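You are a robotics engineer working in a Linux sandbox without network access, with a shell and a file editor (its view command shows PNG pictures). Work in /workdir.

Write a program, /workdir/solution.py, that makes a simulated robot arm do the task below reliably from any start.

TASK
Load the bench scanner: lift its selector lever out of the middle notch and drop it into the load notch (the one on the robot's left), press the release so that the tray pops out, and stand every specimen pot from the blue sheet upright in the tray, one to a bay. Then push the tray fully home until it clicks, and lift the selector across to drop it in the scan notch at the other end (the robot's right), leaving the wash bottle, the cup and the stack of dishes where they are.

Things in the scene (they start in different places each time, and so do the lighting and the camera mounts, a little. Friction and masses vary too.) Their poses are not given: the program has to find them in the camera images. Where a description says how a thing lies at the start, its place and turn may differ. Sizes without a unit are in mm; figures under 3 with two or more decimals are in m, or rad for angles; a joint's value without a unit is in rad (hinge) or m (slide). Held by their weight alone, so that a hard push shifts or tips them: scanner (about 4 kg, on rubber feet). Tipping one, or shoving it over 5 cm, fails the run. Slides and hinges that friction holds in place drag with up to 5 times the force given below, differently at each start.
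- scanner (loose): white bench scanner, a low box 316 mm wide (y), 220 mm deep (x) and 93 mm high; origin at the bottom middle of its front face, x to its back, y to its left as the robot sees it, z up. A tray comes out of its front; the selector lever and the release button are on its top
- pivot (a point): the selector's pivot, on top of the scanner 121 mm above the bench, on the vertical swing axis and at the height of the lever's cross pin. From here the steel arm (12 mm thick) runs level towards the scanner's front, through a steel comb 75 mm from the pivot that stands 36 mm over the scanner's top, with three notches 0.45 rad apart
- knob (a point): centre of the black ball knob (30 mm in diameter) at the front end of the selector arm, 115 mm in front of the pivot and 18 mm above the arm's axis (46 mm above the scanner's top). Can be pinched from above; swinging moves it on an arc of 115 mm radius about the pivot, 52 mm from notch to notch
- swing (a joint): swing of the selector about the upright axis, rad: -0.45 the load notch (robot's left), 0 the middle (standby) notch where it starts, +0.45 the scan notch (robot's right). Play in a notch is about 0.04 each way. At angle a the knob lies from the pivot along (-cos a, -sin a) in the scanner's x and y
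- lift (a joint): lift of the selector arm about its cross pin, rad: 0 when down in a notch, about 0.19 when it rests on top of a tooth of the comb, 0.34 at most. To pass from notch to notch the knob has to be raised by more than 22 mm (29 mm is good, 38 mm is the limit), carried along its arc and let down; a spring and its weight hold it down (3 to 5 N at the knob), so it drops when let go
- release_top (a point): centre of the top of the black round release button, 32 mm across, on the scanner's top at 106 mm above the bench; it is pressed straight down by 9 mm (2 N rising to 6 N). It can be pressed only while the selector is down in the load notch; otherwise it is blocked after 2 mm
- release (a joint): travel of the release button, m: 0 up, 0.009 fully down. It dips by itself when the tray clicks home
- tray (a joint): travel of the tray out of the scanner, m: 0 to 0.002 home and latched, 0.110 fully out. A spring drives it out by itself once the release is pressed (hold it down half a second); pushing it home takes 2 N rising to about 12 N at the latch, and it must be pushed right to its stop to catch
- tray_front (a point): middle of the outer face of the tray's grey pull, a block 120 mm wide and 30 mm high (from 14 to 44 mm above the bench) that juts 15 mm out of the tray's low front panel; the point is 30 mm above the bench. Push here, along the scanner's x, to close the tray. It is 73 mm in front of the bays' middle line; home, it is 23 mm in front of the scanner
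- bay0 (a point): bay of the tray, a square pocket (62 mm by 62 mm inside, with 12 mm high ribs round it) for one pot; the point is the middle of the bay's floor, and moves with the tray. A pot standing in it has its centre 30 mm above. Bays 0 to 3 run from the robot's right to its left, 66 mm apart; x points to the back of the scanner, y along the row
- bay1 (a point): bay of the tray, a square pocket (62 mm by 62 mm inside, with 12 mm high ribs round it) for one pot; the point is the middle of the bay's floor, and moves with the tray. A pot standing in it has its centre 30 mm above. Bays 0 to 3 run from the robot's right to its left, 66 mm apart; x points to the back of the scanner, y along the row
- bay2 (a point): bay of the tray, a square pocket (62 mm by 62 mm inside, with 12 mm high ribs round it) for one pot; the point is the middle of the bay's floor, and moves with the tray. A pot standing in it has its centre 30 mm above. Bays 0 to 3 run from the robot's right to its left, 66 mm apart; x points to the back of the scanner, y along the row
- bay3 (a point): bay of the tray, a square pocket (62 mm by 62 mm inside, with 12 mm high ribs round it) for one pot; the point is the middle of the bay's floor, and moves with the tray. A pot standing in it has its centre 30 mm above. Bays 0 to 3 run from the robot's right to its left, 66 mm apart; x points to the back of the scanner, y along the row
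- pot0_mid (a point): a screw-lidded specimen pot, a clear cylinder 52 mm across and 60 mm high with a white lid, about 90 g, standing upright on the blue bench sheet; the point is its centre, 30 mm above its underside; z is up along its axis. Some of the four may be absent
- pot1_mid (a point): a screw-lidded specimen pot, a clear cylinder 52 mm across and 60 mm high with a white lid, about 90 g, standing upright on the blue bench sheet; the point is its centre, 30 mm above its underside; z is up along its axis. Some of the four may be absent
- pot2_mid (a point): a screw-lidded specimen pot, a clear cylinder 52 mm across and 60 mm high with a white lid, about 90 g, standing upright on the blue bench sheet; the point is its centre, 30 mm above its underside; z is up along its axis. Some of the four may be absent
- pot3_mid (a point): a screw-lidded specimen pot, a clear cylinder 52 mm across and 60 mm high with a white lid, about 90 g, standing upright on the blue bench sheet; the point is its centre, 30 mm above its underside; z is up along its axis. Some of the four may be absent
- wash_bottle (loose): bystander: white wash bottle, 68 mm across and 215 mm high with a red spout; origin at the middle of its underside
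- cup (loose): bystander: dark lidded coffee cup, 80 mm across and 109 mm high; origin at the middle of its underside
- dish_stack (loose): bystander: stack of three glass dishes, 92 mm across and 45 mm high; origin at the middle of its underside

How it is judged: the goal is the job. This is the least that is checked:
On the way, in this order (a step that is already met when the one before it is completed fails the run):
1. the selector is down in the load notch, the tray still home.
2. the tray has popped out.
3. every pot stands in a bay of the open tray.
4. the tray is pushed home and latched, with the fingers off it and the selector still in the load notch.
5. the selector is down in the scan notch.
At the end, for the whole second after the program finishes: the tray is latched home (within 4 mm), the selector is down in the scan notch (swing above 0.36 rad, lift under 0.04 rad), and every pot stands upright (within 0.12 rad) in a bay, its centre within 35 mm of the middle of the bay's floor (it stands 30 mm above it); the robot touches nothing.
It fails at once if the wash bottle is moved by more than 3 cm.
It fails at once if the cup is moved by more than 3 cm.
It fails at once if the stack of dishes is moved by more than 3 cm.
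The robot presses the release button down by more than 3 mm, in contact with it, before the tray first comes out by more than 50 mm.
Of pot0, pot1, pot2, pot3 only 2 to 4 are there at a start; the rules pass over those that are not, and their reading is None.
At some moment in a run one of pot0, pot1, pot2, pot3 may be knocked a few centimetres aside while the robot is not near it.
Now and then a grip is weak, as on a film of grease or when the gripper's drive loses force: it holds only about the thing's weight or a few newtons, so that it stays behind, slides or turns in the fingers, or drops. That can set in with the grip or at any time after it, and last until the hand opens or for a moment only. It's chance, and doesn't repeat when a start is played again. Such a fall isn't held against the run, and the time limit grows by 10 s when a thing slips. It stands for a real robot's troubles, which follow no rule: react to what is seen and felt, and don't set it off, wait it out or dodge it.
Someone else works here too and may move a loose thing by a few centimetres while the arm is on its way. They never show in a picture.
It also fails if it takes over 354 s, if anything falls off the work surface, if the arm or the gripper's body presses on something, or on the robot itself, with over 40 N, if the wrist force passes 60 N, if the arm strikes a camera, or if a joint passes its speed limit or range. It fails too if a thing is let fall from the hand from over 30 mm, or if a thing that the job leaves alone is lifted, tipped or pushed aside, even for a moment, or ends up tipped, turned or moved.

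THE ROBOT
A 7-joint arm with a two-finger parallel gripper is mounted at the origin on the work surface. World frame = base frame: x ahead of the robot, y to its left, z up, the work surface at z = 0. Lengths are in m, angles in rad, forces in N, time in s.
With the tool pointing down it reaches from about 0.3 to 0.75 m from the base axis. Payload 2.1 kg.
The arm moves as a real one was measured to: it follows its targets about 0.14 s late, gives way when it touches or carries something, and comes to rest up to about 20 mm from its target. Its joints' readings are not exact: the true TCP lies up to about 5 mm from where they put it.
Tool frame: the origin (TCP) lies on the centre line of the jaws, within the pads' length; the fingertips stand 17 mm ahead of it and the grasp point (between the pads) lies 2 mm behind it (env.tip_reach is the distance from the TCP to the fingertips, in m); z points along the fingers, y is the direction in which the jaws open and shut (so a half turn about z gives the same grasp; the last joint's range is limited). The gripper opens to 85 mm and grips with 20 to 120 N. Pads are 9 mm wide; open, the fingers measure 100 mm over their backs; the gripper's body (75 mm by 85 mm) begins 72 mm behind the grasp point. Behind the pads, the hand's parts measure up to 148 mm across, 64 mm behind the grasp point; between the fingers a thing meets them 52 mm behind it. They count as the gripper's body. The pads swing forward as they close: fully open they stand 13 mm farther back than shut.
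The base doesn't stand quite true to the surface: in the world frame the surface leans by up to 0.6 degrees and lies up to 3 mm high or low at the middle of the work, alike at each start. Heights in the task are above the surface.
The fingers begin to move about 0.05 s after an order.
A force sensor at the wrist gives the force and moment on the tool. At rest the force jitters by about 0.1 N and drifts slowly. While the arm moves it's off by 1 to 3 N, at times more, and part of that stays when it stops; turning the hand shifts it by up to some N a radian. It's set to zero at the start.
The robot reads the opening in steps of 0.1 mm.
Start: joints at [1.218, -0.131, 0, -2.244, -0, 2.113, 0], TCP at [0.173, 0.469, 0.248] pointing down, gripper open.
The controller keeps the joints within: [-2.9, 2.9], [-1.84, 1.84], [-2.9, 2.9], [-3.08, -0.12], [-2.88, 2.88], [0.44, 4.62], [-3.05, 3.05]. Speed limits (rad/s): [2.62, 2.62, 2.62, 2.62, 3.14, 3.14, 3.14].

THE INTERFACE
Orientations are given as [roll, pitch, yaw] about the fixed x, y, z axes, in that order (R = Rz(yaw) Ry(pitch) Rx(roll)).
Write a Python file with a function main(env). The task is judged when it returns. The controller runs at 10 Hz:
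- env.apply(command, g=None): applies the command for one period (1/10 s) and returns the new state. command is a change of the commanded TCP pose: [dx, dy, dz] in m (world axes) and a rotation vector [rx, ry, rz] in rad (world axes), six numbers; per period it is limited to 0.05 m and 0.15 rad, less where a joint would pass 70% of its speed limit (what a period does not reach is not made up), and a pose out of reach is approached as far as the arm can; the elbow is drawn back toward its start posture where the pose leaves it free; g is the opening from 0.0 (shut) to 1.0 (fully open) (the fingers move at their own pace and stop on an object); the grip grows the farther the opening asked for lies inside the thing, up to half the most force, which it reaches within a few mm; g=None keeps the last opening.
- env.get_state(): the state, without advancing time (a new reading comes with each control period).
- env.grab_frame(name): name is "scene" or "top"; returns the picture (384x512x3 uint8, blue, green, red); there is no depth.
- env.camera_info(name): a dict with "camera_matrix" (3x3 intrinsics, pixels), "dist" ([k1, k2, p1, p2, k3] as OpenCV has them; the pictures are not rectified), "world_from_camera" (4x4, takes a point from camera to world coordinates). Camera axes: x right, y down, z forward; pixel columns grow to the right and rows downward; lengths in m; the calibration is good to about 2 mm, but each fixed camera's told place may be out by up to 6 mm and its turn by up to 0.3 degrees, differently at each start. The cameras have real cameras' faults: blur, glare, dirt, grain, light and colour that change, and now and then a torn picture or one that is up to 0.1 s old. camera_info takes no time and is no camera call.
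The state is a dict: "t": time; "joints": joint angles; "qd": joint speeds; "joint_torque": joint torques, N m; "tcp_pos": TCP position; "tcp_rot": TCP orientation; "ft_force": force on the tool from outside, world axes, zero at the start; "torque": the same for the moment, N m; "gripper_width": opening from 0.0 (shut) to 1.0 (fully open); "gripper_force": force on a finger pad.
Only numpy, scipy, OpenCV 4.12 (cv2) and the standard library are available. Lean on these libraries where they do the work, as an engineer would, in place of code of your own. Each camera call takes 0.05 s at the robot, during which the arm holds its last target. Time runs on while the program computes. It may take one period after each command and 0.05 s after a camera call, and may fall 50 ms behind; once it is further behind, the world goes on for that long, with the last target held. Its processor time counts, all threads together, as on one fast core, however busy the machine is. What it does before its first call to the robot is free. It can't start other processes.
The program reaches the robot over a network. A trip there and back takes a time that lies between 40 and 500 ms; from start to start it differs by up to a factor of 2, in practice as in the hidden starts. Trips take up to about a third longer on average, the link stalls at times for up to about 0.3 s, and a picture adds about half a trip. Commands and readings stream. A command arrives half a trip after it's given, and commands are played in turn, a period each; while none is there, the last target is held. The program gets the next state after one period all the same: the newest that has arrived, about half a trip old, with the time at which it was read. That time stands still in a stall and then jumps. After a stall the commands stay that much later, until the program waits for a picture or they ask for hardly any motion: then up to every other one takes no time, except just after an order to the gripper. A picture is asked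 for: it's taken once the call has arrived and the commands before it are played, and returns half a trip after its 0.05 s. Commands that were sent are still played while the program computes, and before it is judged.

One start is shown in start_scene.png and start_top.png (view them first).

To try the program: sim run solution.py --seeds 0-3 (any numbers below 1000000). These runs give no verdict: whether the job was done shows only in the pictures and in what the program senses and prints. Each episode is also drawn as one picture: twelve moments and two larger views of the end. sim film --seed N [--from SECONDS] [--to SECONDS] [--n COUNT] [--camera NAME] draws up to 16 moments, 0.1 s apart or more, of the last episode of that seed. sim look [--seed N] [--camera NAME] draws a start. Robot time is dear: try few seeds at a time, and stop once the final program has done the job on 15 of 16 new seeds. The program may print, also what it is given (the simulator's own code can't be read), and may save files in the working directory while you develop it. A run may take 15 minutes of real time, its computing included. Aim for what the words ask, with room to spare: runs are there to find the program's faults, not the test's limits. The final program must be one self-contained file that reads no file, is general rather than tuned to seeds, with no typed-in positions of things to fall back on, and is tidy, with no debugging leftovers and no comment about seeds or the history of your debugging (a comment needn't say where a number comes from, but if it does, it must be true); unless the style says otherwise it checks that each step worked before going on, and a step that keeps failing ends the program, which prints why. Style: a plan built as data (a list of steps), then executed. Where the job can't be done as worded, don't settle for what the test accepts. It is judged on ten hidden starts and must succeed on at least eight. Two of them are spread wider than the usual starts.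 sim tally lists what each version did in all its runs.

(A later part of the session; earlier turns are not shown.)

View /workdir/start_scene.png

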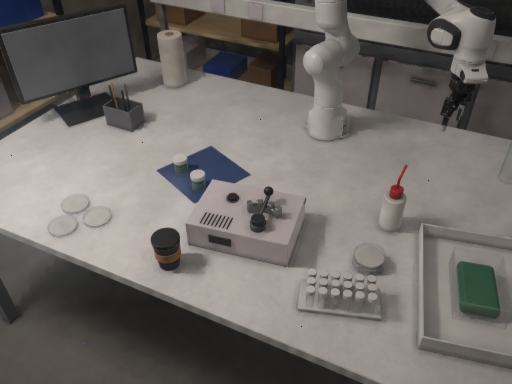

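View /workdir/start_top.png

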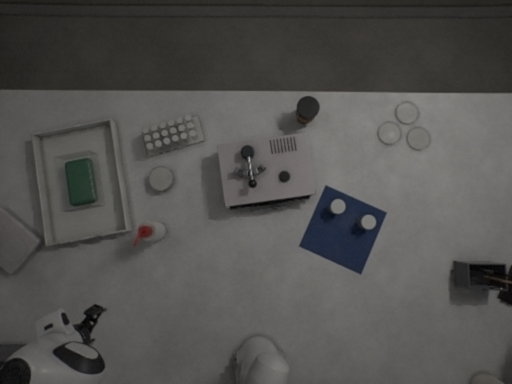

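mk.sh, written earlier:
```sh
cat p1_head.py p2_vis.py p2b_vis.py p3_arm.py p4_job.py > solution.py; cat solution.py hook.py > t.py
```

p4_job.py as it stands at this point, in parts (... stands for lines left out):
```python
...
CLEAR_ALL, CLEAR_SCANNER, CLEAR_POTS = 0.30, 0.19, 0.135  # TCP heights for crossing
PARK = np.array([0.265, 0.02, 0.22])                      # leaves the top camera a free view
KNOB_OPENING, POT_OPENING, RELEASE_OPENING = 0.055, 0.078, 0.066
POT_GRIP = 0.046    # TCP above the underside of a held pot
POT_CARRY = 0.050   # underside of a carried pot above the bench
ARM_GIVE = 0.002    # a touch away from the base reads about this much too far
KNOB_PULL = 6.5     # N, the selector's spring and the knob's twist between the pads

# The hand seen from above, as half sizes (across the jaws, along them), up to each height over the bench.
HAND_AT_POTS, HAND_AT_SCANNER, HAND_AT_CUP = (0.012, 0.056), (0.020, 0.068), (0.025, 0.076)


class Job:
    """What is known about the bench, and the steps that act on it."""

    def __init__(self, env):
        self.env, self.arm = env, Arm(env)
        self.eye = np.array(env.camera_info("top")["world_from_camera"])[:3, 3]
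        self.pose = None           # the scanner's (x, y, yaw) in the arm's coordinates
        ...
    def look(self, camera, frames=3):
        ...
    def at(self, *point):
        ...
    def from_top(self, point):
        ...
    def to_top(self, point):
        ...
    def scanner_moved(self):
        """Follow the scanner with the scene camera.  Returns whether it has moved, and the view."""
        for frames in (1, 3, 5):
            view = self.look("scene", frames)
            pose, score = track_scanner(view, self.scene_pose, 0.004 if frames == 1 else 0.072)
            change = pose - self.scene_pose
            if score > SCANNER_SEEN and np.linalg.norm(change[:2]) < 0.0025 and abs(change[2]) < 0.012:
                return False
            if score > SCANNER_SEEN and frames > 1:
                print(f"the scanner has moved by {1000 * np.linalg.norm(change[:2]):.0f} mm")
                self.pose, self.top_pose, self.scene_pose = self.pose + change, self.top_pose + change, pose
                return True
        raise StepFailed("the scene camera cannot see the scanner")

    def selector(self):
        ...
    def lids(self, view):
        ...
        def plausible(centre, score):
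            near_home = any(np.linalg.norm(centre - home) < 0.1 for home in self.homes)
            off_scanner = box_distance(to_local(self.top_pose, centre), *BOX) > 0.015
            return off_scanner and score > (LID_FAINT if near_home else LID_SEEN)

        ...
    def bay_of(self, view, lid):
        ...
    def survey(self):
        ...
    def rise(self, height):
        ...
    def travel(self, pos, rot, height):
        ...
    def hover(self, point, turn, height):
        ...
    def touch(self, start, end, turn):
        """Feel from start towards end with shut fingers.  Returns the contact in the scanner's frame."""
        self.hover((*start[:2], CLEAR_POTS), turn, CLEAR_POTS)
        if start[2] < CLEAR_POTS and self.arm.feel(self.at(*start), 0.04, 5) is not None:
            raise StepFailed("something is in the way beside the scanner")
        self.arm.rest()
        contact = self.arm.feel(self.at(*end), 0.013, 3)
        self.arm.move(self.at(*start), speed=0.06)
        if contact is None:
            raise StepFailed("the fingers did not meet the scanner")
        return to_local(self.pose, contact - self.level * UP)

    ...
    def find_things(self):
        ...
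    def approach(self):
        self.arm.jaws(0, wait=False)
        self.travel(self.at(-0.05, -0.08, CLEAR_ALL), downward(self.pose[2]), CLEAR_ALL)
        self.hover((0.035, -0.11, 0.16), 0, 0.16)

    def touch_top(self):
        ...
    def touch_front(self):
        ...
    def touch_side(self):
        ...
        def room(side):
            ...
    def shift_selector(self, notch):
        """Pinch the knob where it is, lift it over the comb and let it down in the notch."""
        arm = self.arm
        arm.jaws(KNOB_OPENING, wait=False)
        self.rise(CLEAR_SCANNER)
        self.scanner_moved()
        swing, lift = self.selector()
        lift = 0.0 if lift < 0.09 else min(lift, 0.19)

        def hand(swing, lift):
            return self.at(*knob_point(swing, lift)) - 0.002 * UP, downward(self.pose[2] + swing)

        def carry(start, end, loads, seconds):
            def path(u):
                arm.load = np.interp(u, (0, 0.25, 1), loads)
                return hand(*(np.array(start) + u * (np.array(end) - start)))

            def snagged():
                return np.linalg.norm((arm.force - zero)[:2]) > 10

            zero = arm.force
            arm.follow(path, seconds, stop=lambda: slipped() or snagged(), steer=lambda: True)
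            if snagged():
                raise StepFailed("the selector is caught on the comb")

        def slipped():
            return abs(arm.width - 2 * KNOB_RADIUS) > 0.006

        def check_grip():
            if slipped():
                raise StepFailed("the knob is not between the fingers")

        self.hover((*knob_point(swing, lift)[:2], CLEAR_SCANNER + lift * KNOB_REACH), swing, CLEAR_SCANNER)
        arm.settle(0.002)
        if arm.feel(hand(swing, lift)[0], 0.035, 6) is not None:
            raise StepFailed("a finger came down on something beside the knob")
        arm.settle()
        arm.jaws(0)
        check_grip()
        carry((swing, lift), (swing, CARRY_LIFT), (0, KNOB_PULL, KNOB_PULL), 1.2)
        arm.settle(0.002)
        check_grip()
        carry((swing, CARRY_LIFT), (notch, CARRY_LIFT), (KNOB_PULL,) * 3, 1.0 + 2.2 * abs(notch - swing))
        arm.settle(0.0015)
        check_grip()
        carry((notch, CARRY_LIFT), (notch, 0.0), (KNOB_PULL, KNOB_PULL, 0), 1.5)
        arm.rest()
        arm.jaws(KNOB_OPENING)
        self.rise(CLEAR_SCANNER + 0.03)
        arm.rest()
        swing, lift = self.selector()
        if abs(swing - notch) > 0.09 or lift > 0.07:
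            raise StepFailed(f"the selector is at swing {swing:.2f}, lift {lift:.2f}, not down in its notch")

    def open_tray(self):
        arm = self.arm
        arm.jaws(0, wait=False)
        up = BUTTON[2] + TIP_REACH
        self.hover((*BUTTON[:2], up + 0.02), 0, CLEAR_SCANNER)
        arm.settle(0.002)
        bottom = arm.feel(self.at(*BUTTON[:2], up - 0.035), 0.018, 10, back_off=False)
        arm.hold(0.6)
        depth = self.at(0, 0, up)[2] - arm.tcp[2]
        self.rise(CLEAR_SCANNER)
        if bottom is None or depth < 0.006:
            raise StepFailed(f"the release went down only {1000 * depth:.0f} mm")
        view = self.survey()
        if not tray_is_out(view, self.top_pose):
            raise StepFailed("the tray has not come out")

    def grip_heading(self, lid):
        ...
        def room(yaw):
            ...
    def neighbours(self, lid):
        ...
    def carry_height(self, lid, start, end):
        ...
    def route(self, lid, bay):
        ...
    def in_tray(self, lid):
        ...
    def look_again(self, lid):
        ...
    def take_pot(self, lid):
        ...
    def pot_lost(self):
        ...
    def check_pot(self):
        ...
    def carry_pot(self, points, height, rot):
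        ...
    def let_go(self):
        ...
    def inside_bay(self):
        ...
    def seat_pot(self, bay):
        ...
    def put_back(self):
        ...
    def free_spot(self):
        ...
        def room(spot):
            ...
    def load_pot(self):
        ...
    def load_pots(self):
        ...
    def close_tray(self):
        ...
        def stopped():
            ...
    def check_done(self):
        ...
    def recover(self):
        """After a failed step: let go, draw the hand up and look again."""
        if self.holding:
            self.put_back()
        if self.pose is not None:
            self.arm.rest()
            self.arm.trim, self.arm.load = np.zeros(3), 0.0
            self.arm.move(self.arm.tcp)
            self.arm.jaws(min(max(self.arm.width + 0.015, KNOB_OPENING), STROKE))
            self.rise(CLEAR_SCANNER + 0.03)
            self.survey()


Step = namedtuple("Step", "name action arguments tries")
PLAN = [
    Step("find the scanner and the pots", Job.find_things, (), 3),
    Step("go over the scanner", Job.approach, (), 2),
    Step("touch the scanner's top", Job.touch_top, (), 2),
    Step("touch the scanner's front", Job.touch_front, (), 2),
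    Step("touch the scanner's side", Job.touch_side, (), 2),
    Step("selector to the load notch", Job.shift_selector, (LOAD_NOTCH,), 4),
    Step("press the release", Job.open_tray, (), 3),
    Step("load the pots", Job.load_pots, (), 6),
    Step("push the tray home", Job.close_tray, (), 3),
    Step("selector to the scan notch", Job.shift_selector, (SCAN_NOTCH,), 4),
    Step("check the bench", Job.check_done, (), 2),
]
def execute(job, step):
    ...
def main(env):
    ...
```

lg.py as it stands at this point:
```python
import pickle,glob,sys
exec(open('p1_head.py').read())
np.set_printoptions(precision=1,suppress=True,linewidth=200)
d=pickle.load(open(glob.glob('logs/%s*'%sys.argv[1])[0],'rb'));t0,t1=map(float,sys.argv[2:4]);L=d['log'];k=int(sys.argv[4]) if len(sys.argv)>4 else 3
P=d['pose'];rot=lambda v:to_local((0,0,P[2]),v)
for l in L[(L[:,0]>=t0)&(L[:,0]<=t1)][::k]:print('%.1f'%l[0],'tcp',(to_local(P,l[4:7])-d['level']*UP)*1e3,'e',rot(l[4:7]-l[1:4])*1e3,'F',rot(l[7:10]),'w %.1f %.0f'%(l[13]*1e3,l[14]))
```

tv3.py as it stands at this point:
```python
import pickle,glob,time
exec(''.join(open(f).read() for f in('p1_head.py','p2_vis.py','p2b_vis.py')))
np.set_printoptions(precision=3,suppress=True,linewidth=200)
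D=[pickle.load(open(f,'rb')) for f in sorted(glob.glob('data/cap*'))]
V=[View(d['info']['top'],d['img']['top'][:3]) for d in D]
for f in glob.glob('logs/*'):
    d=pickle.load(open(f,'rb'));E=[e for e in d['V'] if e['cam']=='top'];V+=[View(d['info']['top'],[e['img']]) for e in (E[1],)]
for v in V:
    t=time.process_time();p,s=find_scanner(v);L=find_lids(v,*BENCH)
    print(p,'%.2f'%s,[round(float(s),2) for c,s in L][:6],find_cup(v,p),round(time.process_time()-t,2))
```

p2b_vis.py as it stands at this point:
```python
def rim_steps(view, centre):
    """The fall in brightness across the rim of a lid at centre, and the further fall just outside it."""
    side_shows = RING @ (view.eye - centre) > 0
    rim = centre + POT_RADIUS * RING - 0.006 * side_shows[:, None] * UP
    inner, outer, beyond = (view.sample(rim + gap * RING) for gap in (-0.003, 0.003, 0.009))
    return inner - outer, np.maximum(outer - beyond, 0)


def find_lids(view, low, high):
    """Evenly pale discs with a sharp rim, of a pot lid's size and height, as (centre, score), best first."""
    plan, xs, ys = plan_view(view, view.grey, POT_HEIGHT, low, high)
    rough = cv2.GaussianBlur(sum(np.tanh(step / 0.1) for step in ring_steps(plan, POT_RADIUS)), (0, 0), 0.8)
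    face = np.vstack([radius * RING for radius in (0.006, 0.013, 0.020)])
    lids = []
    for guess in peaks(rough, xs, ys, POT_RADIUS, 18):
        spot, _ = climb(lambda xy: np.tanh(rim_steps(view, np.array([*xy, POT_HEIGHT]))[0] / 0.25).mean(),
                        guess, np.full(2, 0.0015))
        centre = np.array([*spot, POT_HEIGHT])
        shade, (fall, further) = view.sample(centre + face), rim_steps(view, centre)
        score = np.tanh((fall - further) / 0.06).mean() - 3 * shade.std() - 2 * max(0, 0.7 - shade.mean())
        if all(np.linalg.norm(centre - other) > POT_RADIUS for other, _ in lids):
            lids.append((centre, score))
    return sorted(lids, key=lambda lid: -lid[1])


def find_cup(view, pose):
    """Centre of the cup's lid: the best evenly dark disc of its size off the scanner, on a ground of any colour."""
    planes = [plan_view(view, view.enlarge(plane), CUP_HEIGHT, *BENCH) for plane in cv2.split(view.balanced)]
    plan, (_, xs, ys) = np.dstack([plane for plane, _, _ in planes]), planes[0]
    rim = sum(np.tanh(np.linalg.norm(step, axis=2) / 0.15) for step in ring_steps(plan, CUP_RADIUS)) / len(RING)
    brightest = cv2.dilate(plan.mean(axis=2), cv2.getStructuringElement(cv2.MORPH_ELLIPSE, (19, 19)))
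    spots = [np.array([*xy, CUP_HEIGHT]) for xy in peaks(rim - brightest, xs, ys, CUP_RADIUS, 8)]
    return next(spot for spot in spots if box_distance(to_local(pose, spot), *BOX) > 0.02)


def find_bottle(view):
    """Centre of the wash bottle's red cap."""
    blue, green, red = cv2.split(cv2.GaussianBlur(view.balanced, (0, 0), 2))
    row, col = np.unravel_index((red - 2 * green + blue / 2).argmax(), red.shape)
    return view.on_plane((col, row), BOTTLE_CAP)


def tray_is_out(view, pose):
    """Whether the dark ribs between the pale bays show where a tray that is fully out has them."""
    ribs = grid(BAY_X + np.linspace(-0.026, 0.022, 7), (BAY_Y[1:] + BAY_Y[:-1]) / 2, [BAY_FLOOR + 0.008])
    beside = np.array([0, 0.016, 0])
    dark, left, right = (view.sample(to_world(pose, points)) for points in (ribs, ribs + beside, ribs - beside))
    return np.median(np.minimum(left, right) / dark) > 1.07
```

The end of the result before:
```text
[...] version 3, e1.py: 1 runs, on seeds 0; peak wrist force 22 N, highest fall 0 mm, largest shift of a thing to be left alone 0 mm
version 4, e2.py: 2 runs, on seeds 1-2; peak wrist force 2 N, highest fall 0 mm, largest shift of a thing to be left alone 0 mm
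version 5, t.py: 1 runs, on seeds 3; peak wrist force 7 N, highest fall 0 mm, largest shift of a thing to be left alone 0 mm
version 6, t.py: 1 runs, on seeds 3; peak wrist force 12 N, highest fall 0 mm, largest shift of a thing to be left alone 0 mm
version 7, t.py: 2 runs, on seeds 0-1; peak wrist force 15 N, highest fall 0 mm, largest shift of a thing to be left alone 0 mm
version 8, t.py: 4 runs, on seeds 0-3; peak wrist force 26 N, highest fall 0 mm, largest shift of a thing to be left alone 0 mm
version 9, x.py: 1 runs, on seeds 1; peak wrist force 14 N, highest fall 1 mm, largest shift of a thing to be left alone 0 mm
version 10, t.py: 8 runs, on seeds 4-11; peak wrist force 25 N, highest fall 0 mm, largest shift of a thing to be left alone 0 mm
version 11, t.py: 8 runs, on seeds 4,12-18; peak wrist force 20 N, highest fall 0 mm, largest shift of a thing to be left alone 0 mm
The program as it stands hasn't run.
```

```bash
cd /workdir; python3 - <<'E'
s=open('p4_job.py').read()
def rep(a,b):
    global s
    assert a in s,a
    s=s.replace(a,b)
rep("Returns whether it has moved, and the view.","Returns whether it has moved.")
rep("""            off_scanner = box_distance(to_local(self.top_pose, centre), *BOX) > 0.015
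            return off_scanner and score""","""            local = to_local(self.top_pose, centre)
            possible = box_distance(local, *BOX) > 0.015 and local[1] < BOX_HALF_WIDTH + POT_RADIUS
            return possible and score""")
rep("""        self.hover((*start[:2], CLEAR_POTS), turn""","""        self.arm.jaws(0, wait=False)
        self.hover((*start[:2], CLEAR_POTS), turn""")
rep("""            self.arm.jaws(min(max(self.arm.width + 0.015, KNOB_OPENING), STROKE))
""","""            if 0.004 < self.arm.width < RELEASE_OPENING - 0.005:
                self.arm.jaws(RELEASE_OPENING)
""")
rep("""        swing, lift = self.selector()
        lift = 0.0 if""","""        swing, lift = self.selector()
        if in_notch(swing, lift, notch):
            return
        lift = 0.0 if""")
rep("if abs(swing - notch) > 0.09 or lift > 0.07:","if not in_notch(swing, lift, notch):")
rep("""        self.rise(CLEAR_SCANNER)
        self.scanner_moved()
        swing""","""        self.rise(CLEAR_SCANNER)
        self.scanner_moved()
        swing""")
rep("class Job:",'''def in_notch(swing, lift, notch):
    return abs(swing - notch) < 0.08 and lift < 0.07


class Job:''')
open('p4_job.py','w').write(s)
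E
sh mk.sh; cat > inj.py <<'E'
_st=Arm.step;_S=dict(knob=0,pot=0,n=0,left=0);_rng=np.random.default_rng(os.getpid())
_ky=_rng.uniform(.068,.09);_py=[_rng.uniform(-.24,-.19),_rng.uniform(-.17,-.03)]
def _step(a,pos,rot,opening=None):
    j=_J[0];l=to_local(j.pose,pos) if j.pose is not None else np.zeros(3)
    if _S['left']:
        _S['left']-=1
        if not _S['left']: opening=0
    elif not _S['knob'] and .02<a.width<.03 and a.state['gripper_force']>20 and l[1]>_ky: _S.update(knob=1,left=3);opening=.04;print('   INJECT knob',l*1e3)
    elif _S['pot']<2 and j.holding and a.state['gripper_force']>20 and not j.in_tray(j.in_hand) and l[2]>.085 and l[1]>_py[_S['pot']] and to_local(j.pose,j.in_hand)[1]<_py[_S['pot']]-.02:
        _S['pot']+=1;_S['left']=3;opening=.057;print('   INJECT pot %.1f'%a.state['t'],l*1e3)
    return _st(a,pos,rot,opening)
Arm.step=_step
_tp=Job.take_pot
def _take(j,lid):
    global POT_GRIP
    if _S['pot']==2 and not _S['n'] and not j.in_tray(lid): _S['n']=1;POT_GRIP+=.012;print('   INJECT high grip')
    try:_tp(j,lid)
    finally: POT_GRIP=.046
Job.take_pot=_take
E
cat t.py inj.py > x.py; mv logs/* old; sim run x.py --seeds 5,11,14,7 > r3.txt; grep -v -e "scanner.*done$" r3.txt
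```

```text
seed 5: ran (179.53 s, 3.23 s of it while the program computed)
  peaks (forces smoothed over 0.04 s; joint_speed as a share of its limit): {'wrist_N': 14.16, 'joint_speed': 0.52}; upsets: ['pot3 knocked at 54.2 s']
  printed:
    2 pots to load
       selector [-1.8  0.2]
       INJECT knob [ 70.5  69.8 163.6]
     53.6 s  selector to the load notch: failed, the knob is not between the fingers
       survey 58.4 set() [ 107.  -362.9]0.97 [  -4.9 -307.8]0.96 [161.5 101.3]0.24
       selector [-17.8  18.5]
       selector [-44.7   0.1]
     77.2 s  selector to the load notch: done
       survey 88.1 set() [ 106.6 -362.8]0.97 [  -5.1 -307.7]0.96 [ 200.3 -140.4]0.19
       ribs 1.45
     88.1 s  press the release: done
       INJECT pot 106.5 [ -60.4 -215.9   93.7]
    107.3 s  load the pots: failed, the pot has slipped from the fingers
       survey 111.6 set() [ 106.5 -362.7]0.96 [ -88.9 -211.7]0.86 [ 104.6 -245.3]0.11
       seat 135.4 1 None [-58.6 -32.   56.3] w 49.6
       survey 138.9 {1} [-57.9 -29.5]0.97 [ 106.6 -362.7]0.96 [ 200.4 -140.4]0.19
       INJECT pot 158.5 [ -54.2 -108.1  172.7]
    163.3 s  load the pots: failed, the pot has slipped from the fingers
       survey 167.1 {1} [-60.5 -27. ]0.97 [ 200.3 -140.4]0.18 [ 100.1 -244.4]0.15
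    167.1 s  load the pots: failed, a pot is missing
       survey 170.3 {1} [-60.5 -27. ]0.97 [ 200.3 -140.4]0.19 [ 100.5 -244.4]0.15
    170.3 s  load the pots: failed, a pot is missing
       survey 173.5 {1} [-60.5 -27. ]0.97 [ 200.3 -140.4]0.19 [ 100.1 -244.5]0.16
    173.5 s  load the pots: failed, a pot is missing
       survey 176.7 {1} [-60.6 -27.1]0.97 [ 200.3 -140.4]0.18 [ 105.3 -245.3]0.09
    176.7 s  load the pots: failed, a pot is missing
    giving up: 'load the pots' failed 6 times
       log 597_4185
seed 11: ran (257.56 s, 3.49 s of it while the program computed)
  peaks (forces smoothed over 0.04 s; joint_speed as a share of its limit): {'wrist_N': 19.14, 'joint_speed': 0.52}; upsets: ['pot1 knocked at 22.5 s']
  printed:
    2 pots to load
       selector [-2.  -0.6]
       INJECT knob [ 75.2  89.4 163.8]
     54.5 s  selector to the load notch: failed, the knob is not between the fingers
       survey 58.7 set() [ 149.  -346.4]0.95 [ 147.7 -455.8]0.94 [ 290.9 -301.3]0.31
       selector [-43.1  -0.2]
     60.3 s  selector to the load notch: done
       survey 72.6 set() [ 148.2 -455.8]0.94 [ 149.5 -346.4]0.94 [ 291.5 -301.6]0.24
       ribs 1.23
     72.6 s  press the release: done
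       INJECT pot 90.0 [ -32.8 -225.    93.8]
     90.8 s  load the pots: failed, the pot has slipped from the fingers
       survey 94.0 set() [ 148.  -455.7]0.94 [ 291.5 -301.4]0.25 [320.8 123.4]0.19
       INJECT pot 114.3 [-62.3 -70.7  93.8]
    117.9 s  load the pots: failed, the pot has slipped from the fingers
       survey 121.1 set() [-62.4 -94.9]0.96 [ 290.9 -300.9]0.22 [103.6 142.1]0.16
       survey 151.7 set() [ 105.2 -349.7]0.95 [ 291.3 -301.7]0.24 [201.1  18.5]0.20
       INJECT high grip
    the scanner has moved by 7 mm
       seat 183.5 1 None [-58.  -33.8  73.3] w 48.4
       survey 186.4 {1} [-59.5 -34.6]0.89 [ -78.2 -169.6]0.53 [ 303.2 -298.7]0.29
       seat 209.0 0 None [-59.4 -98.6  59.4] w 49.4
       survey 212.2 {0, 1} [ -59.9 -101.1]0.98 [-59.4 -34.8]0.93 [ 303.2 -299. ]0.27
    212.2 s  load the pots: done
    229.6 s  push the tray home: done
       selector [-43.2  -1.1]
       selector [45.5 -1.2]
    251.1 s  selector to the scan notch: done
       survey 254.5 {0, 1} [ 303.3 -298.5]0.23 [200.1  -0.2]0.20 [318.8 126.7]0.19
       ribs 0.98
    254.5 s  check the bench: done
       log 456_4190
seed 14: stopped at 354.01 s: out of time (354.01 s, 2.77 s of it while the program computed)
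  peaks (forces smoothed over 0.04 s; joint_speed as a share of its limit): {'wrist_N': 14.14, 'joint_speed': 0.52}; upsets: ['pot2 knocked at 46.0 s']
  printed:
    2 pots to load
       selector [ 2.2 -0.8]
       INJECT knob [ 71.6  75.9 163.6]
     54.8 s  selector to the load notch: failed, the knob is not between the fingers
       survey 59.3 set() [ -69.2 -278.5]0.95 [-151.4 -347.8]0.93 [ 82.3 137.7]0.29
       selector [-27.2  18.7]
       selector [-42.5  -1.1]
     78.7 s  selector to the load notch: done
       survey 90.9 set() [ -69.3 -278.2]0.94 [-151.6 -347.5]0.94 [-69.7 -30.7]0.30
       ribs 1.30
     90.9 s  press the release: done
       INJECT pot 108.7 [ -66.4 -210.9   93.6]
    109.6 s  load the pots: failed, the pot has slipped from the fingers
       survey 113.8 set() [-151.6 -347.5]0.94 [ -72.8 -227.2]0.93 [-69.6 -30.6]0.39
       INJECT pot 132.1 [ -65.4 -117.7   93.6]
    132.8 s  load the pots: failed, the pot has slipped from the fingers
       survey 136.8 set() [-151.7 -347.5]0.94 [-51.7 325.2]0.26 [-68.1  33.4]0.24
       INJECT high grip
    202.1 s  load the pots: failed, the pot does not go down into its bay
       survey 213.9 set() [-151.  -347.1]0.94 [-51.7 325.2]0.29 [-67.3  34.1]0.21
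    276.1 s  load the pots: failed, the pot does not go down into its bay
       survey 288.6 set() [-151.  -346.8]0.95 [203.7 136.6]0.28 [-69.9  32.3]0.28
    352.5 s  load the pots: failed, the pot does not go down into its bay
       log 599_4193
seed 7: ran (249.78 s, 4.03 s of it while the program computed)
  peaks (forces smoothed over 0.04 s; joint_speed as a share of its limit): {'wrist_N': 14.36, 'joint_speed': 0.5}; upsets: ['pot2 knocked at 29.2 s']
  printed:
    3 pots to load
       selector [-0.8 -0.4]
       INJECT knob [ 72.3  79.2 163.7]
     57.2 s  selector to the load notch: failed, the knob is not between the fingers
       survey 61.9 set() [  44.3 -415.4]0.96 [ -26.4 -410.5]0.96 [  58.1 -276.8]0.95 [ 161.6 -377.2]0.30
       selector [-42.5  -0.7]
     63.7 s  selector to the load notch: done
       survey 76.2 set() [  44.3 -415.3]0.96 [ -26.3 -410.4]0.96 [  58.1 -276.9]0.96 [ 161.7 -377.2]0.32
       ribs 1.42
     76.2 s  press the release: done
       INJECT pot 94.6 [ -69.3 -182.7   93.7]
     95.4 s  load the pots: failed, the pot has slipped from the fingers
       survey 99.3 set() [  44.4 -415.4]0.96 [ -26.3 -410.4]0.95 [ -87.4 -191.3]0.85 [ 161.6 -377.1]0.31
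       INJECT pot 118.1 [-71.1 -59.4  93.7]
    118.9 s  load the pots: failed, the pot has slipped from the fingers
       survey 122.9 set() [  44.3 -415.4]0.96 [ -26.3 -410.5]0.95 [ 161.7 -377.2]0.30 [  25.9 -134.4]0.18
       INJECT high grip
       seat 154.4 2 None [-60.9  31.4  73.6] w 48.4
       survey 158.0 {2} [-60.5  32.9]0.96 [  44.3 -415.4]0.95 [ 161.7 -377.2]0.29 [  25.5 -134.4]0.23
       seat 183.7 1 None [-58.9 -32.7  60.8] w 49.3
       survey 187.2 {1, 2} [-60.5  32.9]0.96 [-58.7 -29. ]0.93 [ 161.7 -377.2]0.30 [  25.7 -134.4]0.22
    201.9 s  load the pots: failed, the fingers did not close on the pot (opening 0 mm)
       survey 207.3 {1, 2} [-60.5  32.9]0.96 [-58.7 -29. ]0.93 [ 161.7 -377.2]0.30 [  25.8 -134.4]0.20
    221.9 s  load the pots: failed, the fingers did not close on the pot (opening 0 mm)
       survey 227.2 {1, 2} [-60.4  33. ]0.96 [-58.8 -29. ]0.93 [ 161.6 -377.1]0.30 [  25.8 -134.4]0.20
    241.4 s  load the pots: failed, the fingers did not close on the pot (opening 0 mm)
       survey 246.8 {1, 2} [-60.5  33. ]0.96 [-58.8 -29. ]0.93 [ 161.7 -377.2]0.30 [  25.7 -134.4]0.23
    246.8 s  load the pots: failed, a pot is missing
    giving up: 'load the pots' failed 6 times
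       log 593_4191
seed 5 drawn, picture: /workdir/pics/film_48_5.png
seed 7 drawn, picture: /workdir/pics/film_48_7.png
seed 11 drawn, picture: /workdir/pics/film_48_11.png
seed 14 drawn, picture: /workdir/pics/film_48_14.png
4 run
```

```bash
cd /workdir; cat > sv2.py <<'E'
import pickle,glob,sys
exec(''.join(open(f).read() for f in('p1_head.py','p2_vis.py','p2b_vis.py')))
o=[]
for a in sys.argv[1:]:
    k,t=a.split('@');d=pickle.load(open((glob.glob('logs/%s*'%k)+glob.glob('old/%s*'%k))[0],'rb'));r=[]
    for cam in('top','scene'):
        e=min([e for e in d['V'] if e['cam']==cam],key=lambda e:abs(e['t']-float(t)));v=View(d['info'][cam],[e['img']])
        u=v.project(to_world(e['top'],[-.06,-.12,.03])).astype(int)
        im=e['img'][u[1]-40:u[1]+40,u[0]-60:u[0]+60].astype('f4');im=cv2.resize(im*240/im.max(),None,fx=4,fy=4,interpolation=cv2.INTER_CUBIC).clip(0,255).astype('u1')
        cv2.putText(im,a,(5,20),0,.6,(0,255,255),2);r.append(im)
    o.append(np.hstack(r))
if len(o)%2:o.append(o[0]*0)
cv2.imwrite('z.png',np.vstack([np.hstack(o[i:i+2]) for i in range(0,len(o),2)]))
E
python3 sv2.py 597_4185@167 456_4190@94 456_4190@151.7 456_4190@186.4 599_4193@136.8 599_4193@213.9 593_4191@122.9 593_4191@187.2
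```

View /workdir/z.png

```text
Traceback (most recent call last):
  File "/workdir/sv2.py", line 5, in <module>
    k,t=a.split('@');d=pickle.load(open((glob.glob('logs/%s*'%k)+glob.glob('old/%s*'%k))[0],'rb'));r=[]
                                        ~~~~~~~~~~~~~~~~~~~~~~~~~~~~~~~~~~~~~~~~~~~~~~~~^^^
IndexError: list index out of range
```

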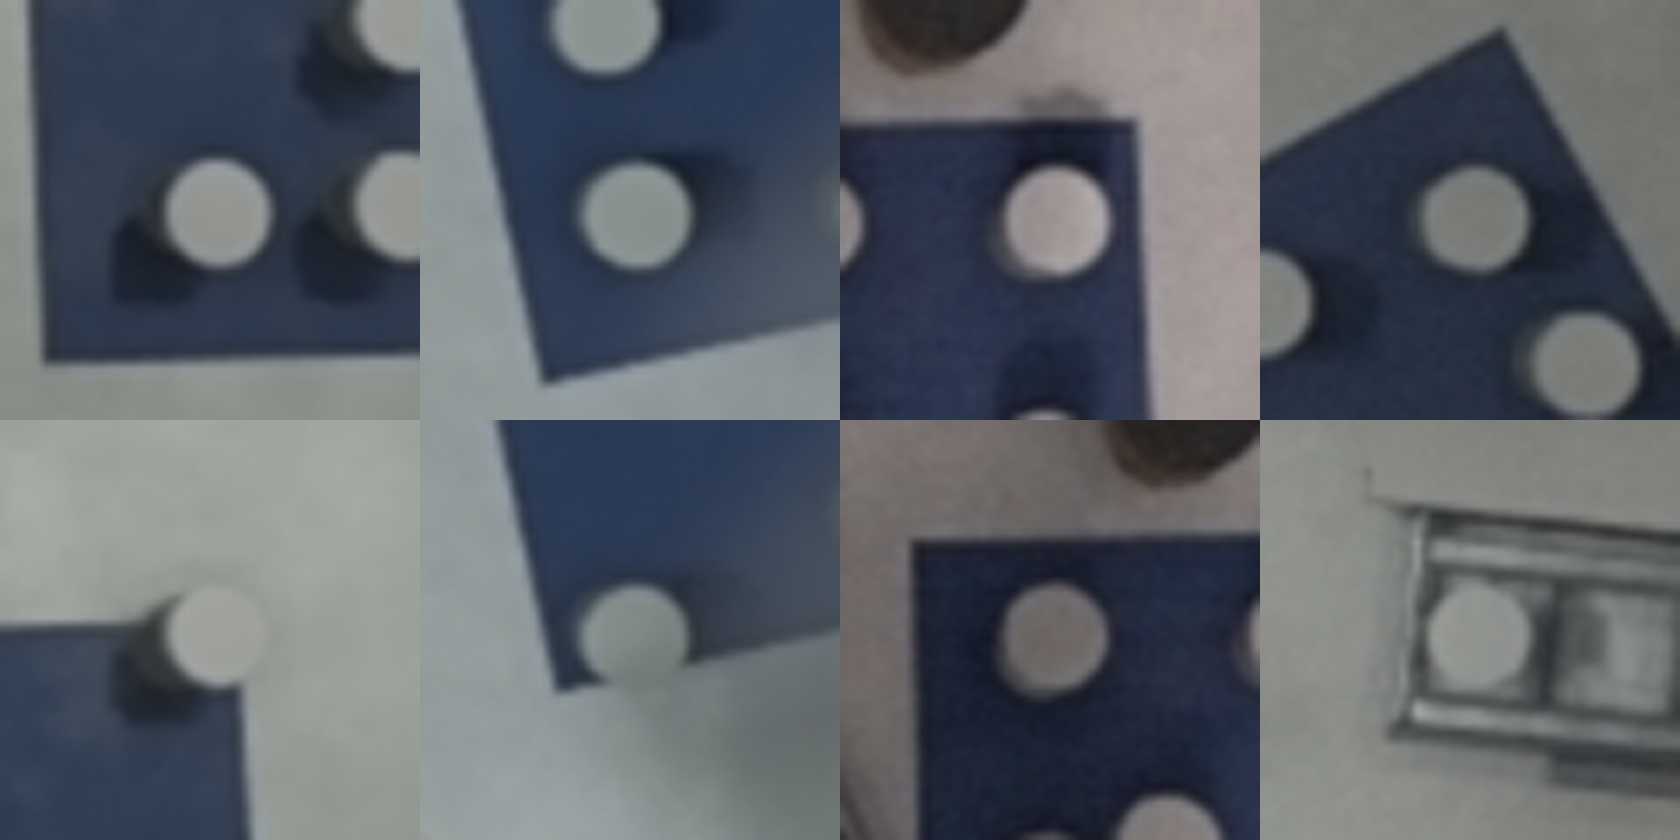

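```bash
cd /workdir; ls -la logs; python3 sv2.py 597_4185@111.6 597_4185@167 456_4190@94 456_4190@121 456_4190@151.7 456_4190@186.4 593_4191@122.9 593_4191@187.2
```

View /workdir/z.png

View /workdir/pics/film_48_14.png

```text
total 75884
drwxr-xr-x 2 agent agent     4096 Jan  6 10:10 .
drwxr-xr-x 6 agent agent     4096 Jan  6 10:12 ..
-rw-r--r-- 1 agent agent 28105021 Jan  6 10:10 456_4190.pkl
-rw-r--r-- 1 agent agent 26320773 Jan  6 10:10 593_4191.pkl
-rw-r--r-- 1 agent agent 23268325 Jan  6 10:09 597_4185.pkl
```

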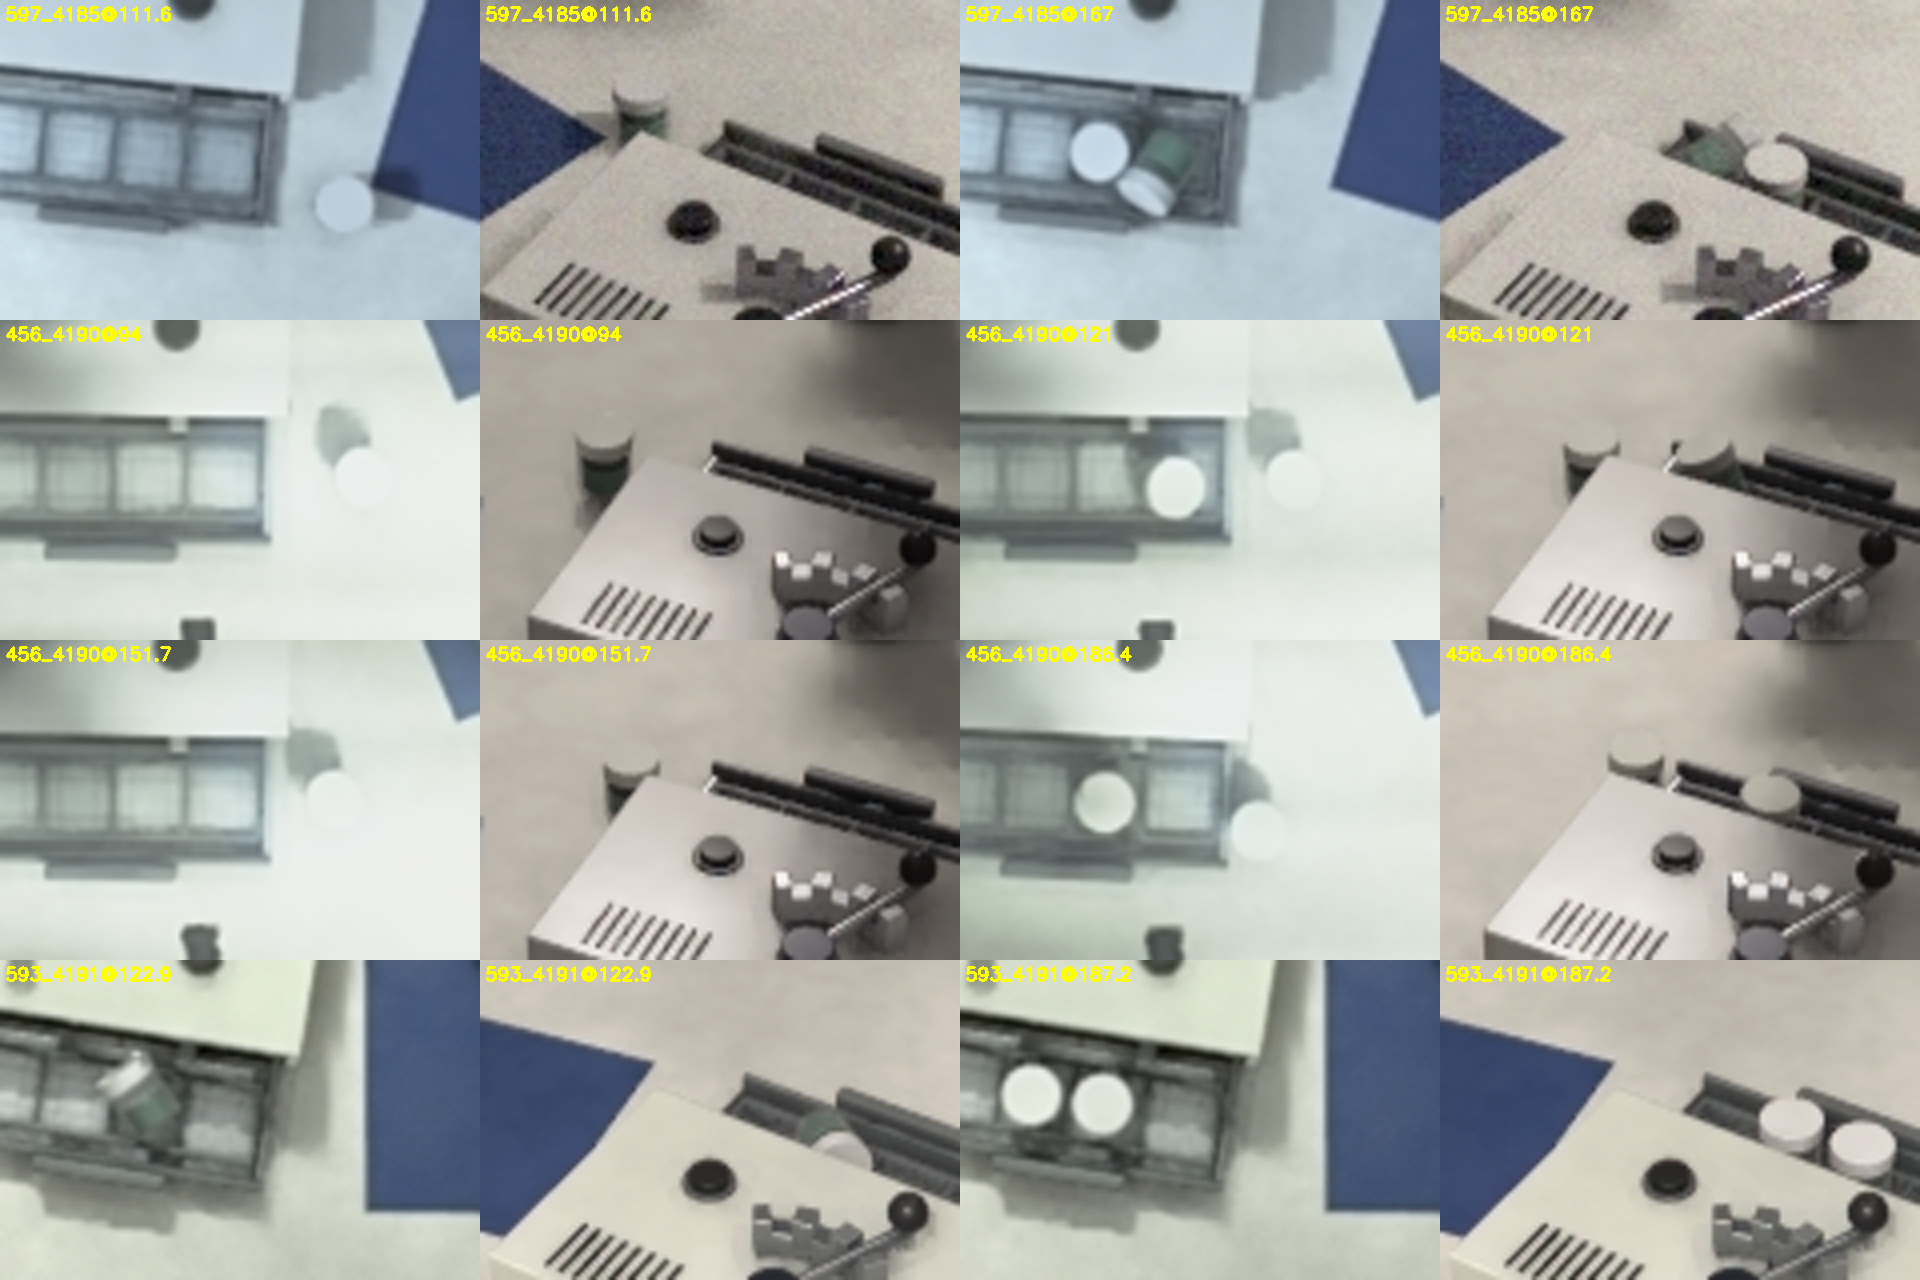

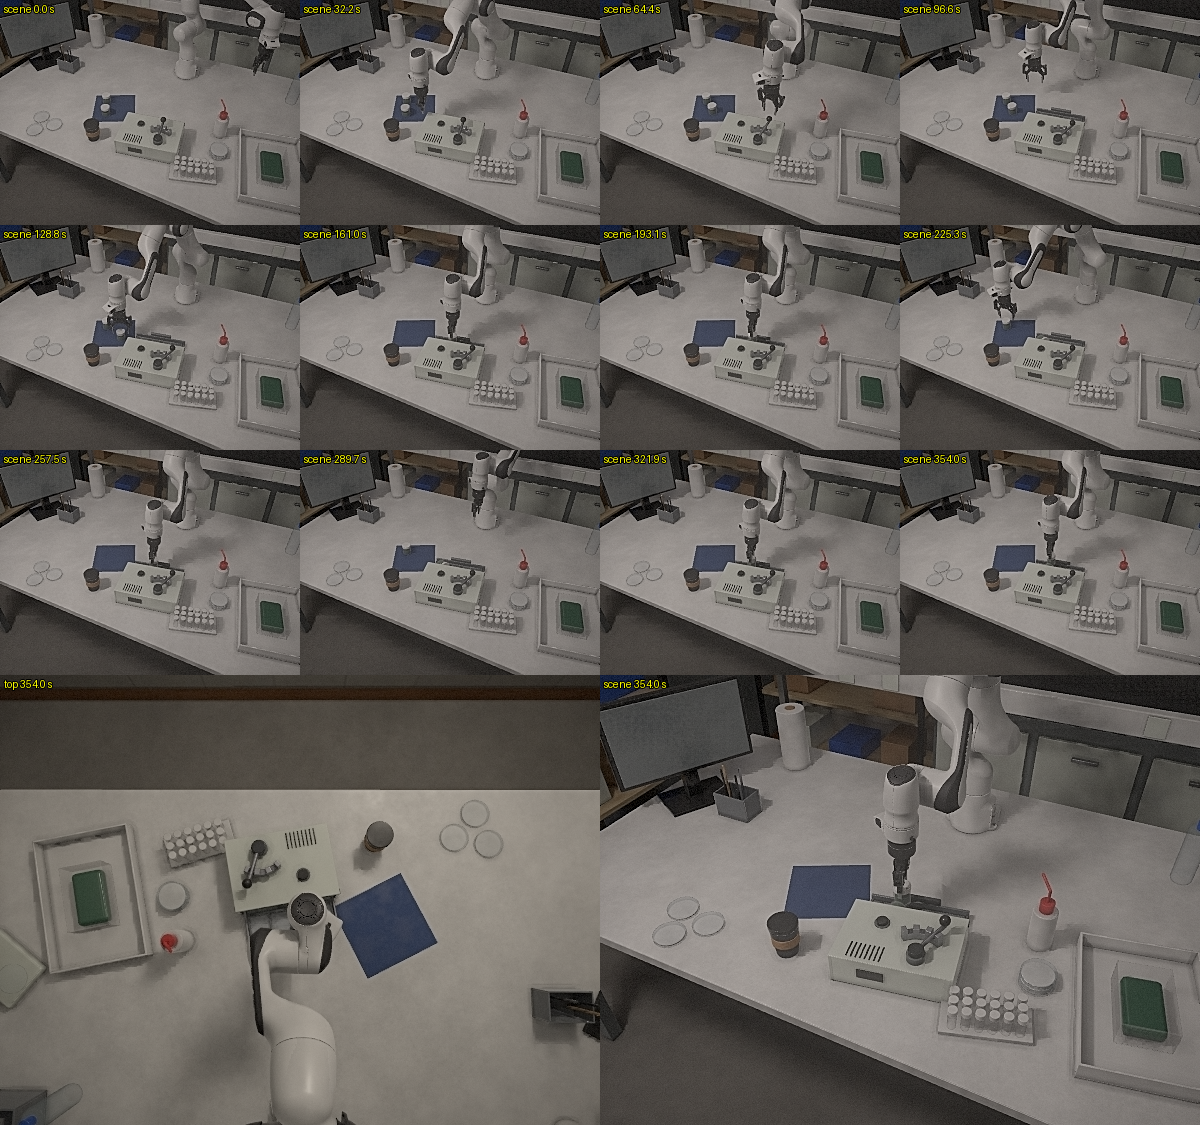

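```bash
cd /workdir; python3 - <<'E'
s=open('p2b_vis.py').read()
s=s.replace('''def find_lids(view, low, high):
    """Evenly pale discs with a sharp rim, of a pot lid's size and height, as (centre, score), best first."""''','''def find_lids(view, low, high, edge=0.06):
    """Evenly pale discs of a lid's size and height in the box low..high, as (centre, score), best first.

    A sharp fall in brightness of about edge counts as a rim.
    """''')
s=s.replace("np.tanh(step / 0.1) for step in ring_steps(plan, POT_RADIUS)","np.tanh(step / (1.7 * edge)) for step in ring_steps(plan, POT_RADIUS)")
s=s.replace("[0] / 0.25).mean()","[0] / (4 * edge)).mean()").replace("(fall - further) / 0.06","(fall - further) / edge")
open('p2b_vis.py','w').write(s)
E
cat > ft2.py <<'E'
import pickle,glob,sys
exec(''.join(open(f).read() for f in('p1_head.py','p2_vis.py','p2b_vis.py')))
np.set_printoptions(precision=0,suppress=True)
for a in '597_4185@111.6 456_4190@94 456_4190@121 456_4190@151.7 456_4190@186.4 593_4191@99.3 597_4185@167 593_4191@122.9 593_4191@187.2 456_4190@72.6'.split():
    k,t=a.split('@');d=pickle.load(open(glob.glob('logs/%s*'%k)[0],'rb'))
    e=min([e for e in d['V'] if e['cam']=='top'],key=lambda e:abs(e['t']-float(t)));v=View(d['info']['top'],[e['img']]);c=to_world(e['top'],[-.06,-.17,0])[:2]
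    for edge in(.025,.012):
        print(a,edge,' '.join('%s%.2f'%(to_local(e['top'],p)[:2]*1e3,s) for p,s in find_lids(v,c-.14,c+.14,edge)[:4]))
E
python3 ft2.py
```

```text
597_4185@111.6 0.025 [ -88. -213.]0.97 [  26. -136.]0.29 [ -26. -177.]0.17 [-128. -170.]0.09
597_4185@111.6 0.012 [ -88. -213.]0.98 [  25. -137.]0.24 [-126. -170.]0.14 [  63. -239.]0.13
456_4190@94 0.025 [ -52. -226.]0.62 [  75. -258.]0.17 [ -29. -162.]0.15 [  13. -237.]0.11
456_4190@94 0.012 [ -53. -226.]0.82 [-178. -116.]0.17 [   9. -239.]0.14 [ -29. -161.]0.11
456_4190@121 0.025 [-63. -94.]0.97 [ -55. -200.]0.72 [  -6. -226.]0.18 [-53. -31.]0.18
456_4190@121 0.012 [-62. -94.]0.97 [ -55. -200.]0.89 [  -6. -226.]0.18 [-55. -31.]0.16
456_4190@151.7 0.025 [ -56. -200.]0.56 [  27. -188.]0.16 [  32. -277.]0.13 [  21. -133.]0.12
456_4190@151.7 0.012 [ -56. -200.]0.75 [ -77. -252.]0.12 [  33. -277.]0.12 [  24. -197.]0.10
456_4190@186.4 0.025 [-60. -32.]0.88 [ -79. -168.]0.68 [ -12. -184.]0.23 [  21. -132.]0.19
456_4190@186.4 0.012 [-60. -32.]0.88 [ -79. -168.]0.74 [  20. -132.]0.21 [ -25. -256.]0.17
593_4191@99.3 0.025 [ -87. -192.]0.93 [  25. -134.]0.18 [-156. -100.]0.17 [-188. -215.]0.10
593_4191@99.3 0.012 [ -88. -192.]0.95 [-155. -100.]0.22 [ 61. -22.]0.14 [ 26. -39.]0.10
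597_4185@167 0.025 [-59. -27.]0.97 [  27. -136.]0.26 [ -26. -171.]0.13 [ -98. -251.]0.12
597_4185@167 0.012 [-59. -27.]0.97 [ -98. -242.]0.29 [  25. -136.]0.22 [  69. -101.]0.17
593_4191@122.9 0.025 [  25. -135.]0.23 [ -81. -207.]0.17 [-104. -169.]0.17 [-156. -100.]0.15
593_4191@122.9 0.012 [-155. -100.]0.22 [ 64. -21.]0.21 [-186.  -50.]0.20 [ -81. -207.]0.20
593_4191@187.2 0.025 [-58. -28.]0.95 [  25. -135.]0.23 [ 64. -20.]0.22 [ -81. -207.]0.17
593_4191@187.2 0.012 [-59. -30.]0.96 [ 64. -20.]0.35 [-156. -101.]0.26 [  26. -137.]0.24
456_4190@72.6 0.025 [-68. -35.]0.26 [  21. -133.]0.20 [ -83. -160.]0.16 [  22. -280.]0.12
456_4190@72.6 0.012 [-68. -34.]0.28 [  21. -133.]0.17 [  -4. -186.]0.14 [ -82. -160.]0.09
```

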